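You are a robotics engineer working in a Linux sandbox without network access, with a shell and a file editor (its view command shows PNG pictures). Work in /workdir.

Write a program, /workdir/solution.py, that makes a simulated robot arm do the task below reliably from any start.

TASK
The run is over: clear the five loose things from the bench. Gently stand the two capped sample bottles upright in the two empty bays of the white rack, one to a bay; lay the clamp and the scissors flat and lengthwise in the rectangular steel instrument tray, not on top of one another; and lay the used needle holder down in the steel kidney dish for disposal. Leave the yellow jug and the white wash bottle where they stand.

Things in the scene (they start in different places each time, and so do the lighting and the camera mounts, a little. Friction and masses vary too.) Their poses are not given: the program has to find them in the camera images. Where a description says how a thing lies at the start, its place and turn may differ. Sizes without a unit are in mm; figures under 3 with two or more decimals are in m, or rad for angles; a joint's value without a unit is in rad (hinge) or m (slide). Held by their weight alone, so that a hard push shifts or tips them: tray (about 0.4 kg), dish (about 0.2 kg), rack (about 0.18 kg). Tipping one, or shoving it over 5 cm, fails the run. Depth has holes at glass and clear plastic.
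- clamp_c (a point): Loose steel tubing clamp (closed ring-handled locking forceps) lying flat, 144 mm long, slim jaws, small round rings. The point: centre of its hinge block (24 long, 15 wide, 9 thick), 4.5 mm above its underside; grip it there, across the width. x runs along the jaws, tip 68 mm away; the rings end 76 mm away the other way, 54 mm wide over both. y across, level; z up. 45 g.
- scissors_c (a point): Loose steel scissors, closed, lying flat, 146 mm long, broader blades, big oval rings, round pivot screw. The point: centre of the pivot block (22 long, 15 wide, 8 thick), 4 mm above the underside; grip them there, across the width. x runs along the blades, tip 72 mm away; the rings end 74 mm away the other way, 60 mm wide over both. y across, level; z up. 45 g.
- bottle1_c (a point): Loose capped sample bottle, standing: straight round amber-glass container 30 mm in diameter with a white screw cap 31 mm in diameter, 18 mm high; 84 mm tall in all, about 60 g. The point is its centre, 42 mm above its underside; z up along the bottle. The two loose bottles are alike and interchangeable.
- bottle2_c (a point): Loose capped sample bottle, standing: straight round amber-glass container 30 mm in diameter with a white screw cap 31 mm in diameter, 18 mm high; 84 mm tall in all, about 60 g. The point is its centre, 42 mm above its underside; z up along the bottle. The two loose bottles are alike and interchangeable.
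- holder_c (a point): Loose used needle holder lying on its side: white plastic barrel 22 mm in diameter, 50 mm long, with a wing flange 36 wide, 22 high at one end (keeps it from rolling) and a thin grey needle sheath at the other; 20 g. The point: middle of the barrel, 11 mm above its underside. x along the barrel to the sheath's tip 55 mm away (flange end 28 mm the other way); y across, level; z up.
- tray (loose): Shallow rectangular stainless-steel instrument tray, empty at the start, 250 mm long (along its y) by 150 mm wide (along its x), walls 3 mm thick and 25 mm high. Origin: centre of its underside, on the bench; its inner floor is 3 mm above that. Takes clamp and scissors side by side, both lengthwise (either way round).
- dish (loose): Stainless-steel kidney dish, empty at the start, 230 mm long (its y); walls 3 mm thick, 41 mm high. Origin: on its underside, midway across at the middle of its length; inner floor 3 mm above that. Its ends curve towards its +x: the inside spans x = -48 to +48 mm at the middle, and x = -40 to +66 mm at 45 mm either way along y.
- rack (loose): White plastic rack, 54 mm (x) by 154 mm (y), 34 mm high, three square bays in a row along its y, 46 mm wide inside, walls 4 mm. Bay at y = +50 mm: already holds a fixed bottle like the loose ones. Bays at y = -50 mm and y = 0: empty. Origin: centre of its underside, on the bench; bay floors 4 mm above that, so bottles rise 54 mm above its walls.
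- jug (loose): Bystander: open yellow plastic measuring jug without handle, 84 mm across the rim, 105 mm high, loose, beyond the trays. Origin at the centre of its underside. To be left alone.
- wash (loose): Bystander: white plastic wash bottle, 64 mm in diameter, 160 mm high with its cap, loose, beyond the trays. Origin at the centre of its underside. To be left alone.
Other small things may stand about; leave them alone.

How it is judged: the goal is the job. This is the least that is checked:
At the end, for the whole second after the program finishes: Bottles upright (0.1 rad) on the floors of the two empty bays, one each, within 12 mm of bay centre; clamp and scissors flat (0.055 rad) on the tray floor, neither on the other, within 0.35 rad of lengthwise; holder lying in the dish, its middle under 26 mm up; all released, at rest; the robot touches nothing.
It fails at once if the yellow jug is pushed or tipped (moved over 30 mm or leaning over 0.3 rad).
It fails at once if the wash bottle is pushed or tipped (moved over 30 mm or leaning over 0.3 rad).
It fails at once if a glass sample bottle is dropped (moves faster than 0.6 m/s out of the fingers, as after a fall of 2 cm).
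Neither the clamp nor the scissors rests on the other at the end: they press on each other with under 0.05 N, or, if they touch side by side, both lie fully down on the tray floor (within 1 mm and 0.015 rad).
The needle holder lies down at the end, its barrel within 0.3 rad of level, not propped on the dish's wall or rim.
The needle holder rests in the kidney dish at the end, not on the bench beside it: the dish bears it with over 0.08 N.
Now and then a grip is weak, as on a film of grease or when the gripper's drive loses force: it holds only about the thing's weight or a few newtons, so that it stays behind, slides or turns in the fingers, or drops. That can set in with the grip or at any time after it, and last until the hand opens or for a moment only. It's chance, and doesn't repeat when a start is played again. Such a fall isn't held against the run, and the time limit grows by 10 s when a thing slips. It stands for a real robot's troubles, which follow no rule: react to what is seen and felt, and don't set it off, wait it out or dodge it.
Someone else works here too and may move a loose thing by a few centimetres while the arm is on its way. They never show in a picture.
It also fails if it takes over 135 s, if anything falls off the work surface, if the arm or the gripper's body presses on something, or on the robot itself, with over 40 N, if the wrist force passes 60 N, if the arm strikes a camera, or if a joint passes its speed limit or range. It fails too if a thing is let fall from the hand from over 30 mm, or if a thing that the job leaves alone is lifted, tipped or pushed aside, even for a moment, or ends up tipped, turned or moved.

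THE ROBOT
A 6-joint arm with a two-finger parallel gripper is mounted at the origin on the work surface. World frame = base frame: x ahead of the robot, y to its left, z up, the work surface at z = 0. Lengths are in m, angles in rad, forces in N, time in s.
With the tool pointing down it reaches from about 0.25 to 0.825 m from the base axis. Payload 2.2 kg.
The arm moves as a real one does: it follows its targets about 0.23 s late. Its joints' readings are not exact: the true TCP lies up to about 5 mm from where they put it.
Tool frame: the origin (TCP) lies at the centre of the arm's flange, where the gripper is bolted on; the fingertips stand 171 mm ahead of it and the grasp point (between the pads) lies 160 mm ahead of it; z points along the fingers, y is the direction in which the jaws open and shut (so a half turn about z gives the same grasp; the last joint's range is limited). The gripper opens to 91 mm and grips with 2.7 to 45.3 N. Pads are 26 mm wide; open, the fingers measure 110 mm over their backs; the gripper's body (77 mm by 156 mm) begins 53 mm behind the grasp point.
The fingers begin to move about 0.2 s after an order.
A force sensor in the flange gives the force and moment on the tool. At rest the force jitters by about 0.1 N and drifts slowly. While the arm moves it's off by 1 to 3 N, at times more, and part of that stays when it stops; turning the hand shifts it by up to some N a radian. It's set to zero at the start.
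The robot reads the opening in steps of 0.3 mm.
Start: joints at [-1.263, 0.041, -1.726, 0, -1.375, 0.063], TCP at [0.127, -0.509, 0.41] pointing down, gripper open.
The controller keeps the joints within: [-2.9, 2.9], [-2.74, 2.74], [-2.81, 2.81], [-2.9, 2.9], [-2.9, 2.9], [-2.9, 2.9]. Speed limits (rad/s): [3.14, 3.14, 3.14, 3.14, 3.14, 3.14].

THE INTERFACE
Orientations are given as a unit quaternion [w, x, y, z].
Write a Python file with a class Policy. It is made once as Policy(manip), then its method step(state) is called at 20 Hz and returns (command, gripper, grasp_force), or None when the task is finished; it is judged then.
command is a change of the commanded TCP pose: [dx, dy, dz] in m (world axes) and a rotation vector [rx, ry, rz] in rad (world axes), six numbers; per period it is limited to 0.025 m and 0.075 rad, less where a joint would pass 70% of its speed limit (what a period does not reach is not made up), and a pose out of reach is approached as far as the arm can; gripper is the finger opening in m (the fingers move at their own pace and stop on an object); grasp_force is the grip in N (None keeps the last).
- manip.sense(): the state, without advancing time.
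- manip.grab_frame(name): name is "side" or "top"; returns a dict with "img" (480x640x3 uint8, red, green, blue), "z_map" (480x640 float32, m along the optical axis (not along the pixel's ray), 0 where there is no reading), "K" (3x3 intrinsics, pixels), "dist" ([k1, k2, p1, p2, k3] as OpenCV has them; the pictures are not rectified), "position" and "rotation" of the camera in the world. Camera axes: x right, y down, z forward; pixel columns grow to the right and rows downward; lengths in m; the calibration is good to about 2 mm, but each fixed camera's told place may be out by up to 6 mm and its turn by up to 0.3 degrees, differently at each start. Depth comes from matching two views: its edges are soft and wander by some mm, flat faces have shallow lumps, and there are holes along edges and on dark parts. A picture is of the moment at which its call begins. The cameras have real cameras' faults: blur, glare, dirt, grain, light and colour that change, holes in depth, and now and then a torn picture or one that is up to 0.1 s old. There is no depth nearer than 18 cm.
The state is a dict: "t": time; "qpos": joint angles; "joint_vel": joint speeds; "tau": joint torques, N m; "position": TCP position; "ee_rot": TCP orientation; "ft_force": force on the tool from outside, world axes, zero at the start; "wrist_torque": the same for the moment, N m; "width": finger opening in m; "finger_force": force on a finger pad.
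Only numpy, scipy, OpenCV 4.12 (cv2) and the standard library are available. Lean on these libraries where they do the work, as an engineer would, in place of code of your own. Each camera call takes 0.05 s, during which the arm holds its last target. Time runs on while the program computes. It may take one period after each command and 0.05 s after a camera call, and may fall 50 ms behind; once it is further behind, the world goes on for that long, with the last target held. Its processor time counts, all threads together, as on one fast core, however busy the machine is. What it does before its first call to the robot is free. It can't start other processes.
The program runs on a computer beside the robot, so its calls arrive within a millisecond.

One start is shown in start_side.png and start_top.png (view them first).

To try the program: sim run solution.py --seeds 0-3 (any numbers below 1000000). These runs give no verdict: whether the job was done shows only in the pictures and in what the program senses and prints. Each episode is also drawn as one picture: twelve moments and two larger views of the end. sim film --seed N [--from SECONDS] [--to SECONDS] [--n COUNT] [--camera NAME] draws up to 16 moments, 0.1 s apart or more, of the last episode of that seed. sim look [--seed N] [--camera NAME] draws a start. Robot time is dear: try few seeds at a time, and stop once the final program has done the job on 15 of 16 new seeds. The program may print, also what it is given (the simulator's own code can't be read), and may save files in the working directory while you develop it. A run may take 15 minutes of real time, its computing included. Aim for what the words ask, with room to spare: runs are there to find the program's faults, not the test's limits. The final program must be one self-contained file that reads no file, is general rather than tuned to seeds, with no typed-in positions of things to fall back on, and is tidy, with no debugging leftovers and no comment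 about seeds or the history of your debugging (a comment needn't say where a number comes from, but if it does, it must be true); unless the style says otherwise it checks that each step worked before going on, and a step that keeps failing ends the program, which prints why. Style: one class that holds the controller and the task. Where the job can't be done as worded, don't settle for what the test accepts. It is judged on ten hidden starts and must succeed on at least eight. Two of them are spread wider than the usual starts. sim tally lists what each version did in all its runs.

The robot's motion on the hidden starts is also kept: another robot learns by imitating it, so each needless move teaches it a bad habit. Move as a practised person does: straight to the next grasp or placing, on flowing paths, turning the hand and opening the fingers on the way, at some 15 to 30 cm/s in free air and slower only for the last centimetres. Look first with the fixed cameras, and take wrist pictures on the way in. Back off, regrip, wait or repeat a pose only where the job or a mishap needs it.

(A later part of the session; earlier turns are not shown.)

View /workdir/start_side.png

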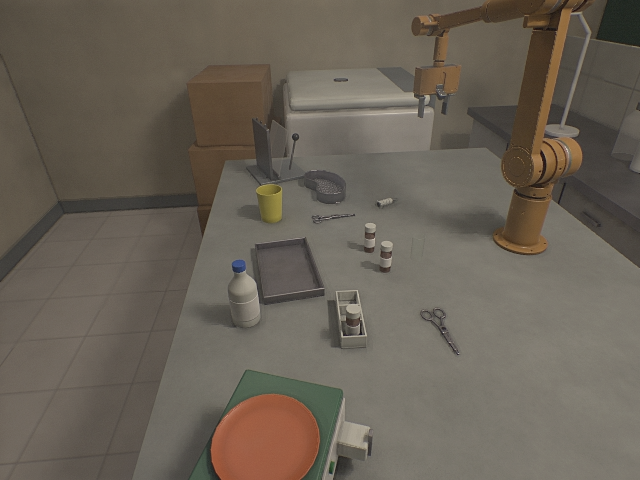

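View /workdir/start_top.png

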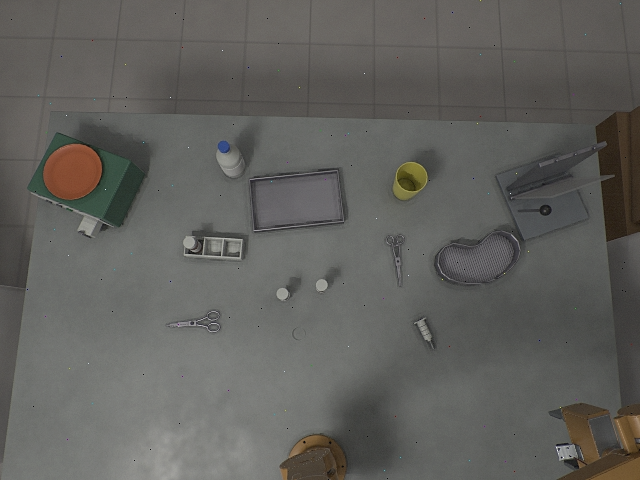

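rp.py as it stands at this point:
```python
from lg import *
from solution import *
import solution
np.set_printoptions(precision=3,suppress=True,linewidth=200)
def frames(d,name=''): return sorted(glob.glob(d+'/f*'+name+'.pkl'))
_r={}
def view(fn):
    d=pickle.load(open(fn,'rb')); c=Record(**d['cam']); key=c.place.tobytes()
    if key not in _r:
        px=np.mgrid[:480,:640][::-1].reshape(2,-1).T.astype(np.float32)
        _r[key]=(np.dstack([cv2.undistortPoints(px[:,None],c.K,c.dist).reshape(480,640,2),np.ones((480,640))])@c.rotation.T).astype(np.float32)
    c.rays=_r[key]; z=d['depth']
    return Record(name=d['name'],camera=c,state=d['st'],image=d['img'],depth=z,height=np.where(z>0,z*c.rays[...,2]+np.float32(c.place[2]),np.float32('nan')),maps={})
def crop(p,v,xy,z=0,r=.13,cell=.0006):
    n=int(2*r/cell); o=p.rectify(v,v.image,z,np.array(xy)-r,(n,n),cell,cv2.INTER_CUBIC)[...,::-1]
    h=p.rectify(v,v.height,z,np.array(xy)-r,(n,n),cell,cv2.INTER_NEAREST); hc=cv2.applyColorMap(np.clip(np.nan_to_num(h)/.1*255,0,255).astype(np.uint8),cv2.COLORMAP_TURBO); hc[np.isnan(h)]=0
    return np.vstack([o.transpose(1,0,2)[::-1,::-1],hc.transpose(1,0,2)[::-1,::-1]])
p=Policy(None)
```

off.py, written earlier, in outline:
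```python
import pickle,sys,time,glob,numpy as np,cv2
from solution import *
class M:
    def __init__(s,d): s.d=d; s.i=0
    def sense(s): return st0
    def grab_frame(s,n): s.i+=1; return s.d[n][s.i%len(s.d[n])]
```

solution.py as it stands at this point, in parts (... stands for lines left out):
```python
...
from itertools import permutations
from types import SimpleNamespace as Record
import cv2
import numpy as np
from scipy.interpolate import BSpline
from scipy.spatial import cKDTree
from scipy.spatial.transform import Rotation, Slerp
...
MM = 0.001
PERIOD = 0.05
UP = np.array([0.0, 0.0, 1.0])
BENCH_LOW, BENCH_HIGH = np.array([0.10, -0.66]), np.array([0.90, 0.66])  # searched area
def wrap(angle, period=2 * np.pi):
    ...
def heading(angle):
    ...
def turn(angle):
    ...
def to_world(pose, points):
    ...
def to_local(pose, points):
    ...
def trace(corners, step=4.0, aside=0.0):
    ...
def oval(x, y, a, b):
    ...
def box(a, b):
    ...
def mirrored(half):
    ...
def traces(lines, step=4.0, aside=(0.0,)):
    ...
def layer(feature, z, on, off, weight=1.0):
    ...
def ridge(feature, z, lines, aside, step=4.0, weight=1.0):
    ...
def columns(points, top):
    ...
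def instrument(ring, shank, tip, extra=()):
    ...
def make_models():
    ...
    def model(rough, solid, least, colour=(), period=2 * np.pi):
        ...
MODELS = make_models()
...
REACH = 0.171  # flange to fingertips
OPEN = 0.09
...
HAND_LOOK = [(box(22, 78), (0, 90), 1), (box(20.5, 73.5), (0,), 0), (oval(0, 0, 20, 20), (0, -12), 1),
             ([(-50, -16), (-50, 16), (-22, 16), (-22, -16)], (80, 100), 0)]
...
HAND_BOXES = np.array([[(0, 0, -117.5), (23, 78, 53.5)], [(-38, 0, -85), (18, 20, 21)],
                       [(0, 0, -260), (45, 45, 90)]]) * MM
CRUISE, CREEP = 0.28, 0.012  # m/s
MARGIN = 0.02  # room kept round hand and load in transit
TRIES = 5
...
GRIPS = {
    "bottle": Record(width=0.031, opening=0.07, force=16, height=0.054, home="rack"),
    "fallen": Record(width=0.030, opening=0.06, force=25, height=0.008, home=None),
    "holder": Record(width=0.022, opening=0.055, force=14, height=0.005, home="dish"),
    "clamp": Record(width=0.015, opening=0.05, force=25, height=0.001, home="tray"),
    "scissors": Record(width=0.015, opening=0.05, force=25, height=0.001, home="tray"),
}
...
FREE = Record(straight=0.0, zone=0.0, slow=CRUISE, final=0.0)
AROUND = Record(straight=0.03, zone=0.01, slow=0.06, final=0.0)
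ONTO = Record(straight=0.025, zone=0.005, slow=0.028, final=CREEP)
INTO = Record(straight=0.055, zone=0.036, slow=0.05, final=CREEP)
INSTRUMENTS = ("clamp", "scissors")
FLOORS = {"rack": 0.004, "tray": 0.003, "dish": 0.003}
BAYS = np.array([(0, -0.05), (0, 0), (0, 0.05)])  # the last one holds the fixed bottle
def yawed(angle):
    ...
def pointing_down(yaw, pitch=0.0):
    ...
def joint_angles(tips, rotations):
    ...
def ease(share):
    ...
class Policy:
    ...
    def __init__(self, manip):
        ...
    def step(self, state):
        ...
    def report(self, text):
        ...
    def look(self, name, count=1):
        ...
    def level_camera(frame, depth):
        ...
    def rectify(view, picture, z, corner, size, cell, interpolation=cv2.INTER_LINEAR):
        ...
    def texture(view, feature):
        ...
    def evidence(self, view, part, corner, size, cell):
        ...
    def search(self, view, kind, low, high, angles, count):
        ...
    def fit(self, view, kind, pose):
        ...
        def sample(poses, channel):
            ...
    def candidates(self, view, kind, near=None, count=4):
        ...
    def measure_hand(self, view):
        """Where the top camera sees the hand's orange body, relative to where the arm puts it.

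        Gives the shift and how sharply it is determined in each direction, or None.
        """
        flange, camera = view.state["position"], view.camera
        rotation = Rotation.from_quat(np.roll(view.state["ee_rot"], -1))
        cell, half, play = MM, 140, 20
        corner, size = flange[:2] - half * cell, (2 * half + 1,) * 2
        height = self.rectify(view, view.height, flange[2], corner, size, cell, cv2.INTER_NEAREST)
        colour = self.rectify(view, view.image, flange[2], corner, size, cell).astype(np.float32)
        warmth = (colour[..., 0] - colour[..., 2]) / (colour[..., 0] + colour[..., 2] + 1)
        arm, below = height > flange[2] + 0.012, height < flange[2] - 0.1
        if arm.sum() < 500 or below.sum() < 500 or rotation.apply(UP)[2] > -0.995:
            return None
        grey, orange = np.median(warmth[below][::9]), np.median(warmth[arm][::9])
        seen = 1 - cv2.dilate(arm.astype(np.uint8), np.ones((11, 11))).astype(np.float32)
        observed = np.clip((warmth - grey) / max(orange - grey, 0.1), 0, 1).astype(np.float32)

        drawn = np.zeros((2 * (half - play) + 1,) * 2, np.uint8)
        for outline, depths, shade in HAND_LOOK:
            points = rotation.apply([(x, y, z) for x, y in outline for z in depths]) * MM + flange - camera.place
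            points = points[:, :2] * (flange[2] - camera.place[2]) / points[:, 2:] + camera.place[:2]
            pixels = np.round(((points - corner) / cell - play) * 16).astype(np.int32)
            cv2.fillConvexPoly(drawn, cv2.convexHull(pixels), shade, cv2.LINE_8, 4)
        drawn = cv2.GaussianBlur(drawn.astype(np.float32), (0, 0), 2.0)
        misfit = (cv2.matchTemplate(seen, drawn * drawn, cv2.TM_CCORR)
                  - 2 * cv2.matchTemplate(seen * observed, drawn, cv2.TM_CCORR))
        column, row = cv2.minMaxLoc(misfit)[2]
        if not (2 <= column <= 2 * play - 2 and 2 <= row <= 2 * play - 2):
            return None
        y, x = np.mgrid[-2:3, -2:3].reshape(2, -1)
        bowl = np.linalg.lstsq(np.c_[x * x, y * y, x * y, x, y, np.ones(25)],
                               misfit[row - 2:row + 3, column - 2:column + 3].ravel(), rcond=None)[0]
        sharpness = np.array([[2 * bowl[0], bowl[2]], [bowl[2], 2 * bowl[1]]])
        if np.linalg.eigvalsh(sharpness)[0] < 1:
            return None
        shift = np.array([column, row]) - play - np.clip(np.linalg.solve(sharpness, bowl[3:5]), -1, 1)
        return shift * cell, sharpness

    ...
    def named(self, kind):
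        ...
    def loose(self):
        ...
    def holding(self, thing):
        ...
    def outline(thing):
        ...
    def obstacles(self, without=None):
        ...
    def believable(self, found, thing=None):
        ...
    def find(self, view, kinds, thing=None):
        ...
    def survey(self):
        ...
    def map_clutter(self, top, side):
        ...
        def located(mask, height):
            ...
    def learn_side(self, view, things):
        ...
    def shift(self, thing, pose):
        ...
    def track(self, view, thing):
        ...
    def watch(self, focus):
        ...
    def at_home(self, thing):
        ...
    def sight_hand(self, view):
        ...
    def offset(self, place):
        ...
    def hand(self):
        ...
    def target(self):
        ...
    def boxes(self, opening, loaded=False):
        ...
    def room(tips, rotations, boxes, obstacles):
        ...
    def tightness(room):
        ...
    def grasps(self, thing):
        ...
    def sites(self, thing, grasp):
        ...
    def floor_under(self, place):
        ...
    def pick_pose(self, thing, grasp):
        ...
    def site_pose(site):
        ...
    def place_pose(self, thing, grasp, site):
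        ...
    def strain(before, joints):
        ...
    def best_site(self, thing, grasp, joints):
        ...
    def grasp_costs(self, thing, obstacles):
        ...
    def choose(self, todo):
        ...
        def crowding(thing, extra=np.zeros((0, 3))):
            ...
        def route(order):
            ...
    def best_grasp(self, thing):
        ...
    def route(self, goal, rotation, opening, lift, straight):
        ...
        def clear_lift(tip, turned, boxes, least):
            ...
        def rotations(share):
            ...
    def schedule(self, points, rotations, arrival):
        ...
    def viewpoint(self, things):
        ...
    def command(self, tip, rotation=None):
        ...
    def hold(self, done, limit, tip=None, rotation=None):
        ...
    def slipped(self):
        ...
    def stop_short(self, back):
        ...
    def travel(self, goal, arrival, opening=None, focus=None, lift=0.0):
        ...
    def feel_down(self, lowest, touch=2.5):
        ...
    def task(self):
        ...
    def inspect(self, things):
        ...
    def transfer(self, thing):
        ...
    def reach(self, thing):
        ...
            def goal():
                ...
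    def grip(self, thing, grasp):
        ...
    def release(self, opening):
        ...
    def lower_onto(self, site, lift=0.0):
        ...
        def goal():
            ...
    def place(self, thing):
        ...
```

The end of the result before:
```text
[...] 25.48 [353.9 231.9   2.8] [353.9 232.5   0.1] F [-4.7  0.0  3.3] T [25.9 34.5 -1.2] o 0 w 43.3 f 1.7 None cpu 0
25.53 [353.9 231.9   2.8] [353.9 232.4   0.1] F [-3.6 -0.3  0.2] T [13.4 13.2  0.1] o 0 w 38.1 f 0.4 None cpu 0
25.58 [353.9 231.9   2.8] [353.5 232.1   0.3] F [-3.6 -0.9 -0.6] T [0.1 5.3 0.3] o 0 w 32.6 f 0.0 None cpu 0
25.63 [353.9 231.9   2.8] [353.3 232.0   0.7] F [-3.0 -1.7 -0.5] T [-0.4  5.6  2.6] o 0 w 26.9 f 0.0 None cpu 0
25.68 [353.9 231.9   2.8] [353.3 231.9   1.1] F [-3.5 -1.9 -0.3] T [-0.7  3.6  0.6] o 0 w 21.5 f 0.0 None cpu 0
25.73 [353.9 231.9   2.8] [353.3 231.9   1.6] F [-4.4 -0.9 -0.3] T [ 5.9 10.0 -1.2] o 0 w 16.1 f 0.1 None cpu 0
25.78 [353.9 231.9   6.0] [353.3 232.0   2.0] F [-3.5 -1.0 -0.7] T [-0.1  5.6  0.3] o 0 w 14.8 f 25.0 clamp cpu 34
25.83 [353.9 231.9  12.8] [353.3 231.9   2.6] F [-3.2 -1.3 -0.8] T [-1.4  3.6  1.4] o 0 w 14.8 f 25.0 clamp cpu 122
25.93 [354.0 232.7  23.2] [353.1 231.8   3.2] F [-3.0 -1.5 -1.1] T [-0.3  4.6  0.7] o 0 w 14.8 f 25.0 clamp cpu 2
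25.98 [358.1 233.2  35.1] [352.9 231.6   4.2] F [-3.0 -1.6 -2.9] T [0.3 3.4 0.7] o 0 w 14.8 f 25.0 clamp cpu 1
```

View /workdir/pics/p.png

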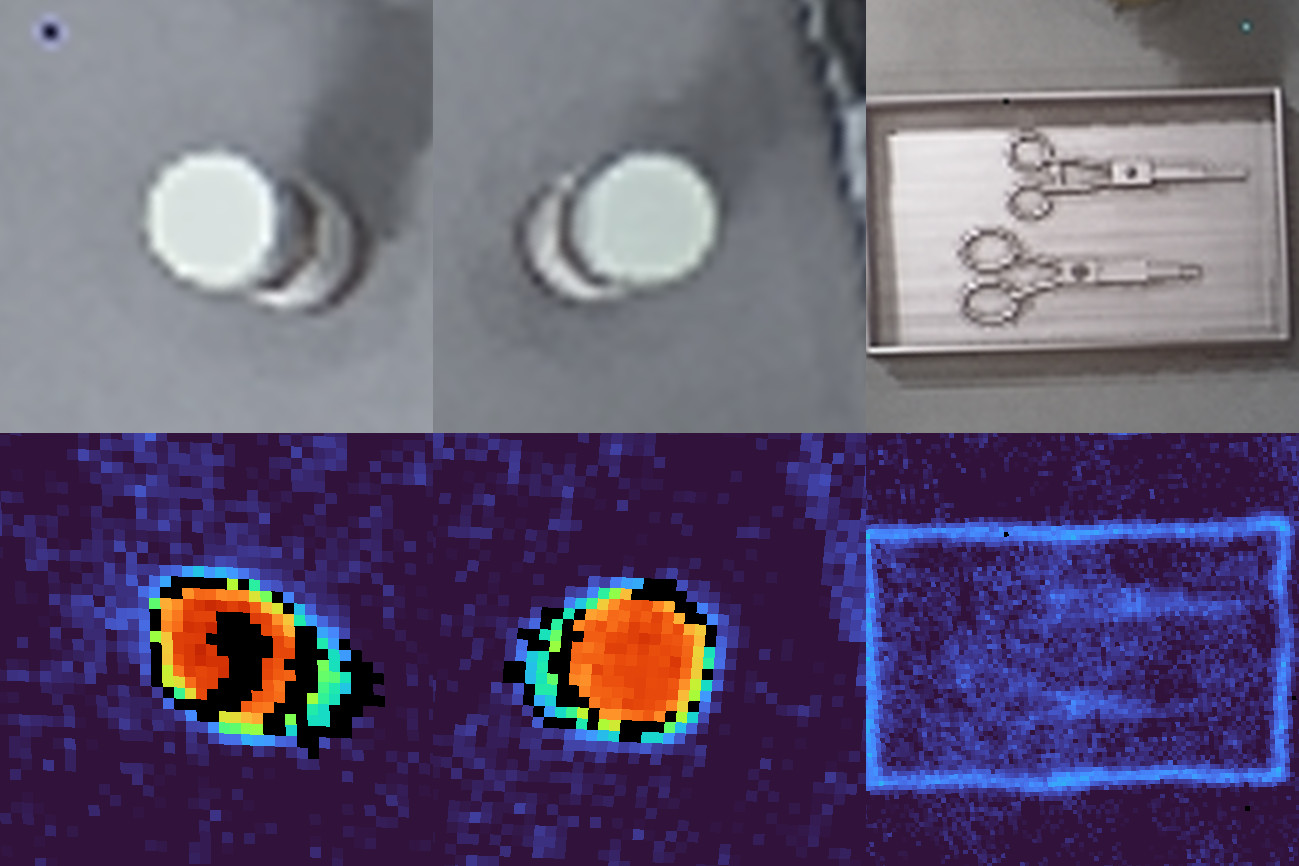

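```bash
cd /workdir; cat > d3.py <<'E'
from rp import *
for r in (0,2,3):
    d=run(r); rows=[]
    for fn in frames(d,'top'):
        v=view(fn); m=p.measure_hand(v); st=v.state
        if m is None or np.abs(st['joint_vel'][:3]).max()>.12: continue
        R=Rotation.from_quat(np.roll(st['ee_rot'],-1)); x=R.apply([1,0,0]); fl=st['position']
        P=v.camera.place+v.camera.rays*v.depth[...,None]; Q=R.inv().apply(P[v.depth>0]-fl-np.r_[m[0],0]); k=(abs(Q[:,0])<.013)&(abs(Q[:,1])<.065)&(abs(Q[:,1])>.03)&(abs(Q[:,2])<.02)
        rows.append(np.r_[st['t'],fl,np.arctan2(x[1],x[0]),m[0]*1000,np.linalg.eigvalsh(m[1]),-np.median(Q[k,2])*1000 if k.any() else 0])
    A=np.array(rows); print(d,v.camera.place); print(A[np.r_[True,np.diff(A[:,0])>.5]|np.r_[np.diff(A[:,0])>.5,True]])
E
python3 d3.py
```

```text
/workdir/runs/1799217858536382903 [ 0.339 -0.003  1.249]
[[ 0.000  0.127 -0.509  0.409 -1.326  1.335 -4.804 18.592 29.147  0.772]
 [ 0.617  0.129 -0.507  0.410 -1.329  1.505 -4.798 20.123 28.815  1.184]
 [ 2.717  0.360 -0.260  0.227 -1.531  7.309 -0.482  4.377 20.509 -0.288]
 [ 3.317  0.359 -0.262  0.225 -1.532  7.173 -0.503  3.654 20.231 -0.245]
 [ 3.517  0.359 -0.261  0.225 -1.532  7.234 -0.534  3.704 20.097  0.123]
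 [ 5.367  0.386 -0.409  0.322 -1.584  6.349 -5.230 10.671 17.780 -0.465]
 [ 5.817  0.386 -0.410  0.321 -1.588  6.340 -4.970 10.197 16.162  0.229]
 [ 7.167  0.360 -0.257  0.227 -1.924  6.061 -0.704  5.235 17.642  1.455]
 [ 7.767  0.359 -0.257  0.225 -1.924  5.820 -0.762  5.427 18.360  2.000]
 [ 7.967  0.359 -0.256  0.225 -1.924  6.052 -0.686  5.178 16.709  1.390]
 [ 9.767  0.463 -0.384  0.323 -1.923  7.235 -5.549  5.140 11.310  2.596]
 [10.017  0.463 -0.388  0.321 -1.924  7.326 -4.422  5.334 11.899  1.741]
 [11.617  0.359 -0.256  0.226 -1.925  5.974 -0.647  5.589 17.143  1.724]
 [12.217  0.359 -0.256  0.224 -1.925  5.936 -0.655  5.323 17.098 -0.004]
 [12.417  0.358 -0.256  0.225 -1.925  5.989 -0.646  5.491 16.604  1.193]
 [14.417  0.575  0.048  0.264 -1.925  8.432  2.899 23.226 27.489 -0.324]
 [15.867  0.571  0.048  0.228 -1.923  8.291  2.663 22.415 31.043  0.130]
 [17.067  0.533  0.105  0.286 -1.097  9.742  1.904  8.299 14.084 -0.804]
 [17.867  0.504  0.144  0.267 -0.256 10.890  4.121 13.338 31.955 -0.604]
 [19.067  0.479  0.175  0.173  0.219 10.233  4.166 18.698 22.362 -0.501]
 [19.767  0.478  0.176  0.175  0.218 10.099  4.112 19.474 22.232 -1.435]
 [22.717  0.484  0.415  0.175  1.695  8.670  3.126 26.532 36.281  0.063]
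 [22.917  0.484  0.415  0.176  1.695  8.664  3.118 27.595 37.057  0.066]
 [25.667  0.332  0.341  0.225  1.613  8.191  3.767 33.762 36.916  0.409]
 [26.267  0.332  0.341  0.221  1.612  8.188  3.907 32.772 37.224 -0.203]
 [26.467  0.332  0.340  0.221  1.612  8.140  3.933 33.057 35.979  0.088]
 [32.067  0.452 -0.036  0.171  0.543  8.735  1.415 14.212 16.098  1.767]
 [32.767  0.453 -0.038  0.171  0.544  8.528  1.532 12.880 14.904  2.436]
 [32.967  0.452 -0.038  0.172  0.543  8.675  1.718 12.403 14.365  1.779]
 [34.667  0.351  0.181  0.320  0.542  9.162  6.624 13.936 18.891  1.082]
 [34.917  0.350  0.183  0.318  0.542  9.227  6.195 14.073 20.749  1.676]
 [37.217  0.451 -0.034  0.171  0.543  8.802  1.353 14.702 16.536  1.126]
 [37.917  0.453 -0.037  0.171  0.542  8.843  1.258 14.230 15.888  1.364]
 [38.117  0.451 -0.036  0.172  0.541  8.911  1.573 13.763 15.020  0.929]
 [39.817  0.533  0.183  0.320  0.543  5.201 16.421  1.624  9.810 -0.229]
 [40.067  0.534  0.185  0.319  0.543  4.773 17.825  1.124  6.986 -0.007]
 [42.417  0.453 -0.033  0.171  0.543  8.877  1.503 14.683 16.725  2.103]
 [42.967  0.453 -0.033  0.171  0.542  9.109  1.180 15.312 17.644  1.826]
 [43.167  0.453 -0.033  0.172  0.542  9.092  1.260 15.197 17.166  1.108]
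 [45.717  0.688 -0.236  0.175  1.369  8.174 -0.977  4.847 11.788 -1.260]
 [45.917  0.688 -0.236  0.175  1.369  7.748 -0.056  5.263 14.833 -0.529]
 [48.967  0.482 -0.225  0.171  0.593  5.679 -2.459  5.789 15.807  3.779]
 [49.517  0.482 -0.224  0.171  0.591  5.539 -2.325  6.047 17.557  5.782]
 [49.717  0.482 -0.224  0.172  0.591  5.781 -2.488  5.993 14.768  2.242]
 [51.817  0.630 -0.226  0.175  1.371  8.112 -0.550  4.363 12.001  0.214]
 [52.017  0.630 -0.226  0.175  1.371  8.322 -0.774  4.411 12.057  0.174]
 [53.367  0.476 -0.284  0.322  1.374  7.109 -1.017  3.971 10.528 -0.713]]
/workdir/runs/1799218388163047894 [0.333 0.024 1.277]
[[ 0.000  0.127 -0.509  0.409 -1.326  1.015 -5.714 29.894 49.602  1.127]
 [ 0.575  0.127 -0.509  0.409 -1.326  0.930 -6.031 30.508 49.010  1.667]
 [ 0.775  0.130 -0.508  0.410 -1.329 -1.047 -6.596 30.200 50.453  0.932]
 [ 2.875  0.376 -0.304  0.228 -1.422  5.927 -2.834  9.143 18.922  1.441]
 [ 3.425  0.376 -0.305  0.226 -1.423  5.846 -2.780  7.123 17.135  0.557]
 [ 3.525  0.376 -0.305  0.226 -1.423  5.880 -2.885  7.205 18.003  0.677]
 [ 4.925  0.451 -0.464  0.278 -1.813  5.507 -6.667  7.437 18.019  6.099]
 [ 5.325  0.454 -0.467  0.259 -1.817  6.186 -6.032  5.963 15.912  2.161]
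 [ 7.225  0.452 -0.463  0.228 -1.816  6.244 -5.584  6.736 18.531  2.934]
 [10.225  0.511 -0.185  0.172 -2.879  8.296 -0.835 18.391 25.679  0.922]
 [10.925  0.510 -0.185  0.175 -2.882  8.625 -0.669 16.868 25.335 -0.571]
 [13.975  0.613  0.025  0.175 -1.723  7.316  2.351 12.000 13.388  0.315]
 [14.175  0.612  0.025  0.177 -1.723  7.386  2.678 11.006 12.669 -0.767]
 [15.675  0.538  0.106  0.228 -1.815  6.910  4.732 15.526 16.982  1.369]
 [16.225  0.538  0.106  0.227 -1.816  7.042  4.642 14.622 20.199  1.008]
 [16.425  0.537  0.106  0.227 -1.816  7.017  4.758 14.711 19.309  0.997]
 [19.425  0.465 -0.415  0.273 -1.816  6.356 -5.687  7.604 13.892  2.840]
 [19.625  0.465 -0.415  0.261 -1.816  6.423 -5.644  7.156 14.117  2.784]
 [21.225  0.463 -0.415  0.232 -1.816  6.902 -5.510  6.718 14.862  1.560]
 [23.975  0.472  0.042  0.179 -1.241  6.845  1.340 11.509 23.751  0.208]
 [24.625  0.472  0.042  0.178 -1.241  6.974  1.070 12.002 23.017  0.839]
 [27.675  0.583  0.368  0.181 -1.851  5.604  3.122 21.355 39.554  0.095]
 [27.875  0.583  0.367  0.183 -1.851  5.754  2.944 20.492 40.033 -0.956]
 [30.475  0.407  0.386  0.172 -0.881  5.278  5.146 20.755 32.001  0.310]
 [31.175  0.406  0.385  0.175 -0.881  4.875  4.670 20.999 31.360  0.157]
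 [34.675  0.666  0.017  0.175 -1.727  7.934  2.207 10.468 14.117  0.387]
 [34.875  0.665  0.017  0.176 -1.728  7.355  2.334 12.139 14.837 -0.254]
 [36.275  0.585 -0.159  0.334 -1.728  7.701 -0.231  5.277 10.975  0.839]
 [37.075  0.581 -0.168  0.323 -1.727  8.090  0.040  6.087 12.579 -0.360]]
/workdir/runs/1799218388276468134 [0.346 0.007 1.278]
[[ 0.000  0.127 -0.509  0.409 -1.326 -0.913 -6.482 25.174 34.658  1.574]
 [ 0.633  0.130 -0.509  0.409 -1.329 -0.721 -6.406 24.341 36.138  1.265]
 [ 3.483  0.422 -0.383  0.172 -1.355  4.383 -3.813 12.216 16.598 -0.180]
 [ 4.183  0.421 -0.383  0.175 -1.354  4.245 -3.781 13.536 16.867  0.292]
 [ 8.833  0.602  0.272  0.175 -1.551  4.776  3.488 23.843 30.944 -0.148]
 [ 9.033  0.601  0.272  0.178 -1.551  4.621  3.451 25.215 31.795 -0.746]
 [10.933  0.403  0.163  0.228 -1.554  3.794  4.803 29.306 34.345  1.497]
 [11.483  0.403  0.163  0.227 -1.554  3.832  4.890 29.906 33.866  0.930]
 [11.683  0.403  0.163  0.228 -1.554  3.691  4.965 28.505 33.429  1.823]
 [14.083  0.616 -0.177  0.266 -1.554  6.806  0.994  3.237 12.006 -0.466]
 [15.483  0.613 -0.177  0.231 -1.554  7.069  1.232  3.150 12.500 -0.086]
 [15.683  0.611 -0.176  0.233 -1.554  7.094  1.331  3.515 13.231 -1.252]
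 [17.283  0.482 -0.140  0.228 -1.554  5.366  0.181  7.205 22.762  1.023]
 [17.833  0.482 -0.140  0.227 -1.554  5.478 -0.014  5.987 23.456  1.525]
 [18.033  0.482 -0.140  0.227 -1.554  5.446 -0.261  5.556 23.725  0.217]
 [19.233  0.610 -0.128  0.273 -1.554  6.633  0.880  3.270 14.879 -1.159]
 [19.433  0.613 -0.128  0.264 -1.554  6.558  0.983  4.946 15.085 -1.526]
 [21.083  0.611 -0.127  0.233 -1.554  6.757  1.179  4.377 12.968 -0.855]
 [25.333  0.354  0.232  0.171  0.768  5.176  8.390 11.260 18.120  1.580]
 [25.833  0.353  0.232  0.173  0.768  4.476  7.593 16.628 18.289  0.914]
 [28.933  0.655  0.240  0.176  1.587  7.463  2.030 17.876 26.787 -0.777]
 [29.133  0.654  0.240  0.179  1.587  7.362  1.873 16.997 28.144  0.428]
 [30.983  0.495  0.059  0.179  0.908  5.124  4.356 13.976 18.858  1.628]
 [31.633  0.494  0.058  0.178  0.909  5.243  4.363 14.212 18.407  1.541]
 [35.083  0.551 -0.365  0.180  1.378  6.140 -3.408  5.985 10.425  0.092]
 [35.283  0.550 -0.364  0.184  1.378  6.385 -3.619  6.074 11.853 -1.170]
 [36.483  0.439 -0.405  0.327  1.377  5.053 -4.443  9.717 19.565  0.945]
 [39.683  0.416 -0.389  0.323  1.378  4.479 -4.229 10.248 16.152  1.257]]
```

```bash
cd /workdir; cat > d4.py <<'E'
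from rp import *
ims=[]
for r,ts in ((0,(3.3,15.8,19.1,26.2,32.7)),(2,(5.3,10.2,16.2,21.2,30.4)),(3,(8.8,11.4,15.4,25.3,35.0))):
  fs=frames(run(r),'top'); T=np.array([float(f.split('/f')[-1][:6]) for f in fs])
  for t in ts:
    v=view(fs[np.abs(T-t).argmin()]); m=p.measure_hand(v); fl=v.state['position']; R=Rotation.from_quat(np.roll(v.state['ee_rot'],-1)); c=v.camera
    cell=.0005; corner=fl[:2]-.105; o=np.ascontiguousarray(p.rectify(v,v.image,fl[2],corner,(420,420),cell,cv2.INTER_CUBIC)[...,::-1]); o=cv2.convertScaleAbs(o,alpha=1.4)
    for outline,depths,sh in HAND_LOOK:
        P=R.apply([(x,y,z) for x,y in outline for z in depths])*MM+fl-c.place+np.r_[m[0],0]
        P=P[:,:2]*(fl[2]-c.place[2])/P[:,2:]+c.place[:2]
        cv2.polylines(o,[cv2.convexHull(np.round((P-corner)/cell).astype(np.int32))],True,(255,0,0),1)
    ims.append(o)
cv2.imwrite('pics/p.png',np.vstack([np.hstack(ims[k:k+5]) for k in (0,5,10)]))
E
python3 d4.py
```

View /workdir/pics/p.png

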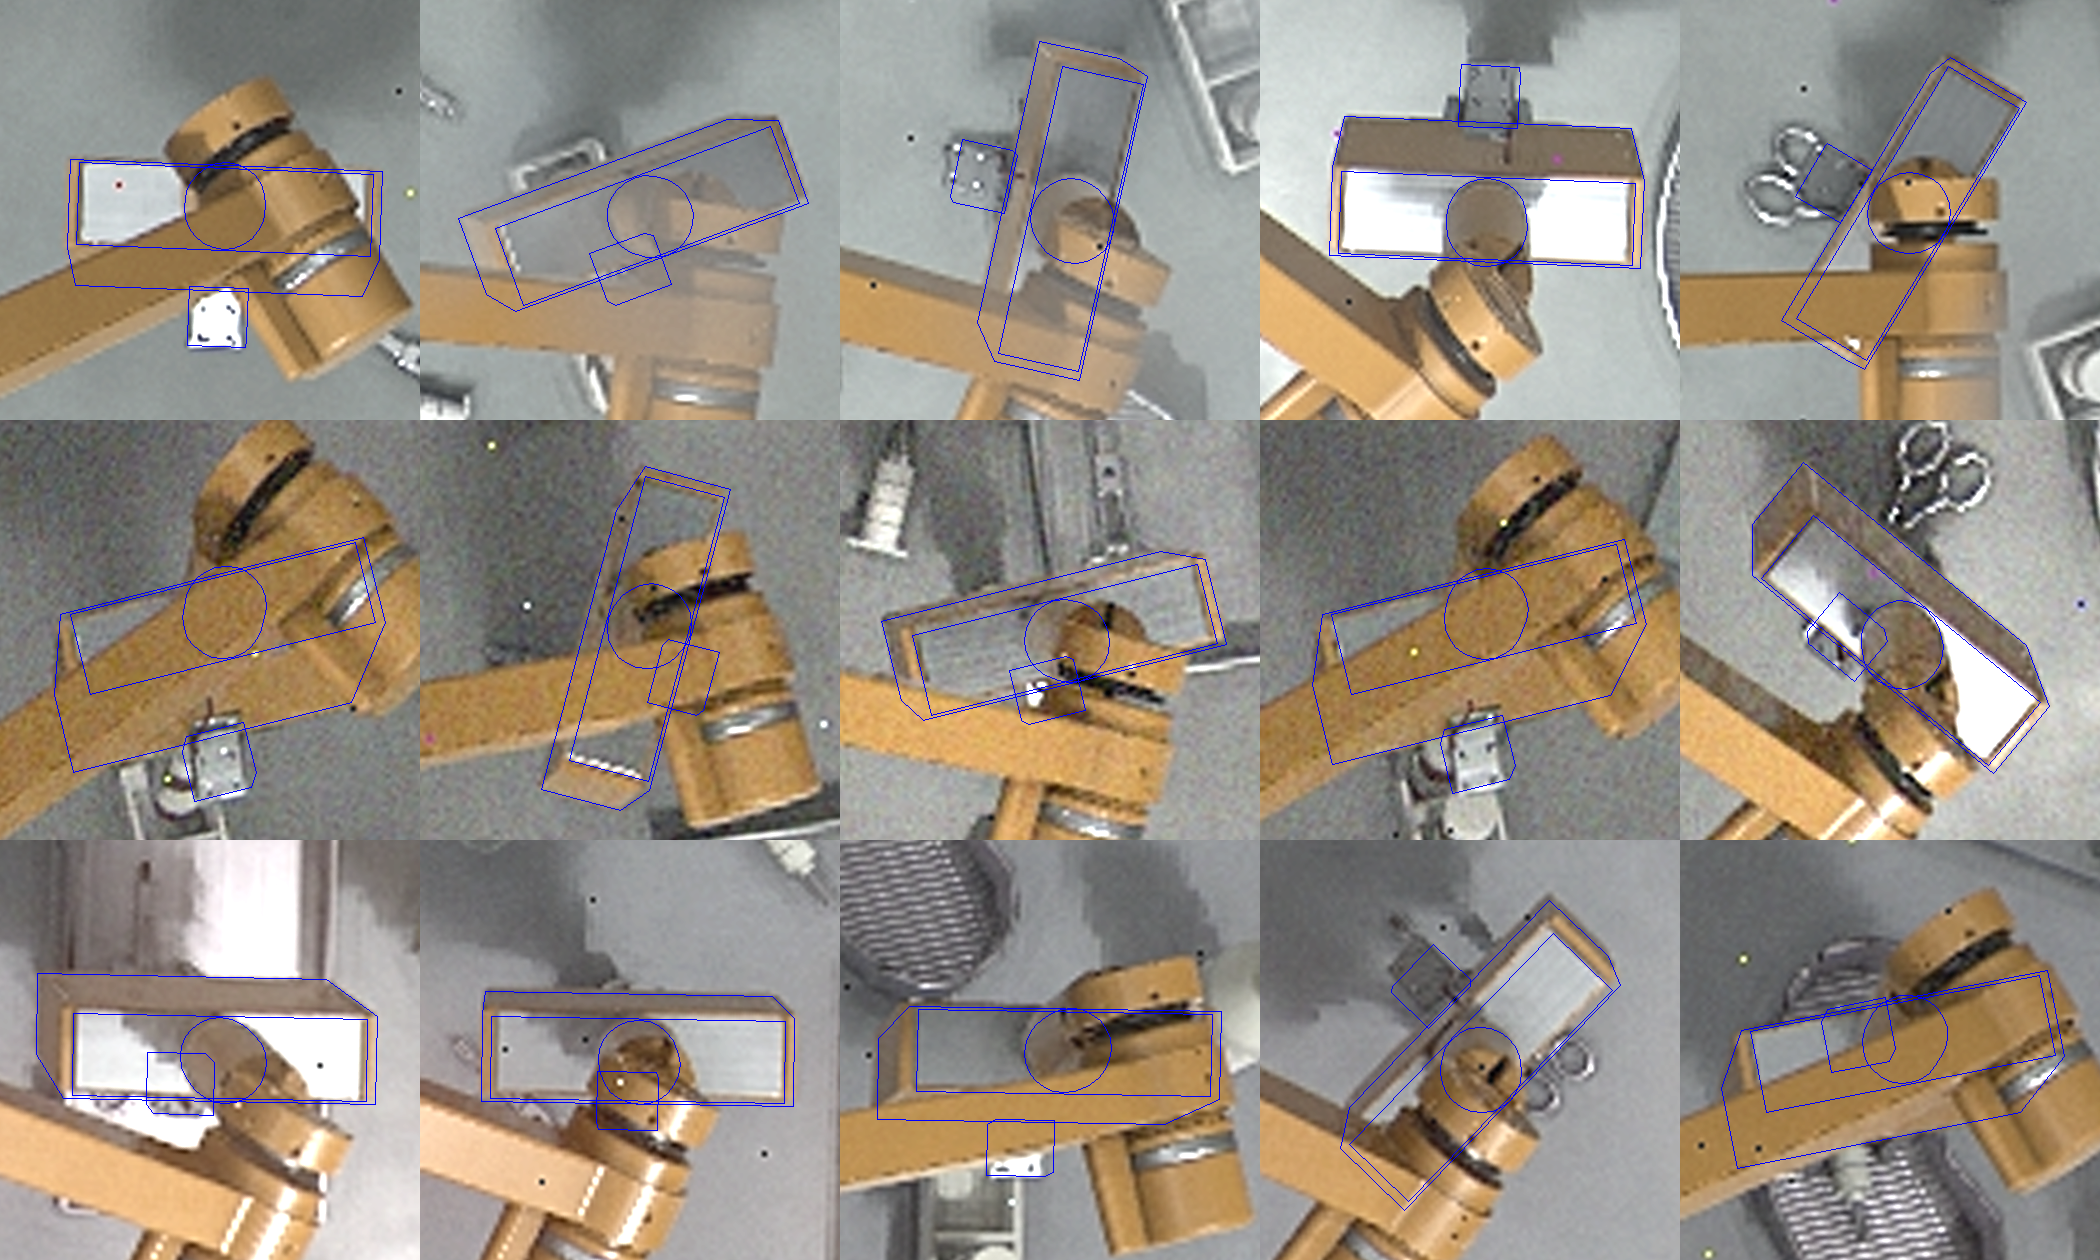

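```bash
cd /workdir; cat > d5.py <<'E'
from rp import *
import inspect,textwrap
src=textwrap.dedent(inspect.getsource(Policy.measure_hand)).replace("return shift * cell, sharpness","return shift*cell,sharpness,misfit.min()").replace("(0, 0), 2.0","(0, 0), SIG[0]")
solution.SIG=[2.0]; exec(src,vars(solution)); mh=solution.measure_hand
V=[]
for r in (0,2,3):
    last=-9
    for fn in frames(run(r),'top'):
        st=pickle.load(open(fn,'rb'))['st']
        if np.abs(st['joint_vel'][:3]).max()<.1 and st['t']>last+1.5: last=st['t']; V.append((r,view(fn)))
def ev(x,full=False):
    solution.HAND_LOOK=[(box(x[0],x[1]),(0,x[2]),1),(box(x[3],x[4]),(0,),0),(oval(0,0,x[5],x[5]),(0,-12),1)]; solution.SIG[0]=x[6]
    M=[mh(p,v) for r,v in V]
    if full: return M
    return M
def res(M):
    out=[]
    for r in (0,2,3):
        k=[i for i,(q,v) in enumerate(V) if q==r and M[i] and np.linalg.eigvalsh(M[i][1])[0]>2.5 and v.state['t']>1]; P=np.array([V[i][1].state['position'] for i in k]); S=np.array([M[i][0] for i in k])
        A=np.c_[P[:,:2],P[:,:2]/np.linalg.norm(P[:,:2],axis=1)[:,None]*0,np.ones(len(P))]; out.append(S-A@np.linalg.lstsq(A,S,rcond=None)[0])
    return np.vstack(out).std(0)*1000
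x=np.array([22,78,90,20.5,73.5,20,2.]); st=[.5,.5,2,.5,.5,1.5,.3]; M=ev(x); ok=[i for i,m in enumerate(M) if m]; base=[m and m[2] for m in M]
c=lambda M:sum(M[i][2] if M[i] else base[i] for i in ok); best=c(M); print(len(V),best,res(M))
for it in range(4):
    for j in range(7):
        for s in(1,-1):
            y=x.copy(); y[j]+=s*st[j]; M=ev(y)
            if c(M)<best: best=c(M); x=y; rr=res(M); break
    print(x,best,rr)
E
python3 d5.py
cat > d6.py <<'E'
from rp import *
import off
S=[]
for i in range(12):
    q=off.setup(i); q.survey(); S.append(('s%d'%i,q.look('top'),{k:q.named(k).pose for k in INSTRUMENTS}))
for r in (0,2,3):
    L=log(run(r)); S.append(('r%d'%r,view(frames(run(r),'top')[-1]),{k:ps for k,ps,_,_ in L[-1]['things'] if k in INSTRUMENTS}))
def mk(mode):
    def texture(view,feature):
        if not view.maps:
            grey = cv2.cvtColor(view.image, cv2.COLOR_RGB2GRAY)
            ring = np.array([[1, 1, 1], [1, 0, 1], [1, 1, 1]], np.uint8)
            grey = np.clip(grey, cv2.erode(grey, ring), cv2.dilate(grey, ring)).astype(np.float32)
            fine = grey - cv2.GaussianBlur(grey, (0, 0), 1.8)
            grain = 1.5 + 2.5 * float(np.median(np.abs(fine[::7, ::7])))
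            view.maps["shine"] = np.clip(fine / np.sqrt(cv2.blur(fine * fine, (9, 9)) + grain ** 2), -1.2, 1.2)
            m=cv2.blur(np.abs(fine), (3, 3))
            if mode==0: d=np.minimum(m/grain,2)-1
            if mode in(1,2): d=np.minimum(m/np.maximum(grain,[0,.25,.35][mode]*cv2.blur(cv2.dilate(m,np.ones((11,11))),(7,7))),2)-1
            if mode==3:
                g=cv2.GaussianBlur(grey,(0,0),1.0); dx=cv2.Sobel(g,-1,1,0)/8; dy=cv2.Sobel(g,-1,0,1)/8
                d=np.minimum(m/np.maximum(grain,.8*cv2.blur(m,(15,15))),2)-1
            view.maps["detail"] = d
        return view.maps[feature]
    return texture
for mode in range(4):
    p.texture=mk(mode); print('mode',mode); out=[]
    for n,v,T in S:
        v.maps={}; s=n+':'
        for k in INSTRUMENTS:
            t=p.fit(v,k,T[k]); C=p.candidates(v,k,count=10); hit=any(np.linalg.norm(f.pose[:2]-t.pose[:2])<.005 for f in C)
            fs=max(f.score for f in C if min(np.linalg.norm(f.pose[:2]-x[:2]) for x in T.values())>.015)
            s+=' %.2f%s(%.2f)'%(t.score,'' if hit else '!',fs)
        out.append(s)
    print(' | '.join(out))
E
python3 d6.py
```

```text
49 -19323.71 [0.745 1.603]
[21.500 77.500 88.000 21.000 73.000 18.500  2.300] -21685.691 [0.815 1.624]
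[21.000 77.000 86.000 21.500 72.500 18.500  2.600] -23148.873 [0.884 1.425]
[20.500 76.500 84.000 22.000 72.000 18.500  2.900] -24194.28 [0.949 1.313]
[20.000 77.000 82.000 22.500 71.500 18.500  3.200] -24917.074 [0.855 1.238]
mode 0
s0: 0.62(0.28) 0.58(0.27) | s1: 0.53(0.34) 0.56(0.27) | s2: 0.52(0.36) 0.68(0.33) | s3: 0.56(0.32) 0.52(0.31) | s4: 0.41(0.32) 0.54(0.33) | s5: 0.67(0.27) 0.45(0.24) | s6: 0.63(0.30) 0.44(0.35) | s7: 0.58(0.34) 0.61(0.30) | s8: 0.70(0.35) 0.65(0.25) | s9: 0.51(0.27) 0.57(0.21) | s10: 0.55(0.31) 0.58(0.28) | s11: 0.47(0.29) 0.62(0.26) | r0: 0.43(0.30) 0.40(0.27) | r2: 0.46(0.27) 0.43(0.23) | r3: 0.27!(0.28) 0.29!(0.28)
mode 1
s0: 0.64(0.27) 0.57(0.25) | s1: 0.54(0.32) 0.57(0.28) | s2: 0.49(0.36) 0.69(0.33) | s3: 0.55(0.28) 0.51(0.27) | s4: 0.41(0.29) 0.54(0.27) | s5: 0.73(0.38) 0.45(0.32) | s6: 0.61(0.29) 0.43(0.33) | s7: 0.57(0.33) 0.62(0.30) | s8: 0.70(0.36) 0.65(0.31) | s9: 0.51(0.27) 0.57(0.21) | s10: 0.52(0.28) 0.60(0.26) | s11: 0.47(0.28) 0.61(0.25) | r0: 0.44(0.30) 0.41(0.27) | r2: 0.45(0.25) 0.42(0.22) | r3: 0.34(0.28) 0.35(0.29)
mode 2
s0: 0.61(0.26) 0.54(0.25) | s1: 0.52(0.30) 0.55(0.33) | s2: 0.47(0.35) 0.68(0.30) | s3: 0.52(0.27) 0.47(0.24) | s4: 0.38(0.27) 0.51(0.25) | s5: 0.72(0.37) 0.43(0.31) | s6: 0.58(0.25) 0.40(0.34) | s7: 0.54(0.31) 0.59(0.28) | s8: 0.67(0.34) 0.62(0.29) | s9: 0.49(0.26) 0.56(0.23) | s10: 0.49(0.26) 0.58(0.24) | s11: 0.47(0.27) 0.58(0.25) | r0: 0.42!(0.29) 0.39(0.26) | r2: 0.43(0.24) 0.39(0.21) | r3: 0.34(0.26) 0.35(0.25)
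mode 3
s0: 0.61(0.28) 0.56(0.24) | s1: 0.52(0.31) 0.55(0.28) | s2: 0.49(0.34) 0.66(0.29) | s3: 0.54(0.28) 0.49(0.25) | s4: 0.39(0.28) 0.52(0.27) | s5: 0.70(0.30) 0.44(0.24) | s6: 0.59(0.27) 0.43(0.24) | s7: 0.54(0.30) 0.60(0.27) | s8: 0.68(0.31) 0.63(0.27) | s9: 0.51(0.26) 0.56(0.24) | s10: 0.51(0.27) 0.58(0.25) | s11: 0.46(0.27) 0.60(0.24) | r0: 0.44(0.29) 0.41(0.26) | r2: 0.45(0.27) 0.42(0.22) | r3: 0.34(0.27) 0.34(0.26)
```

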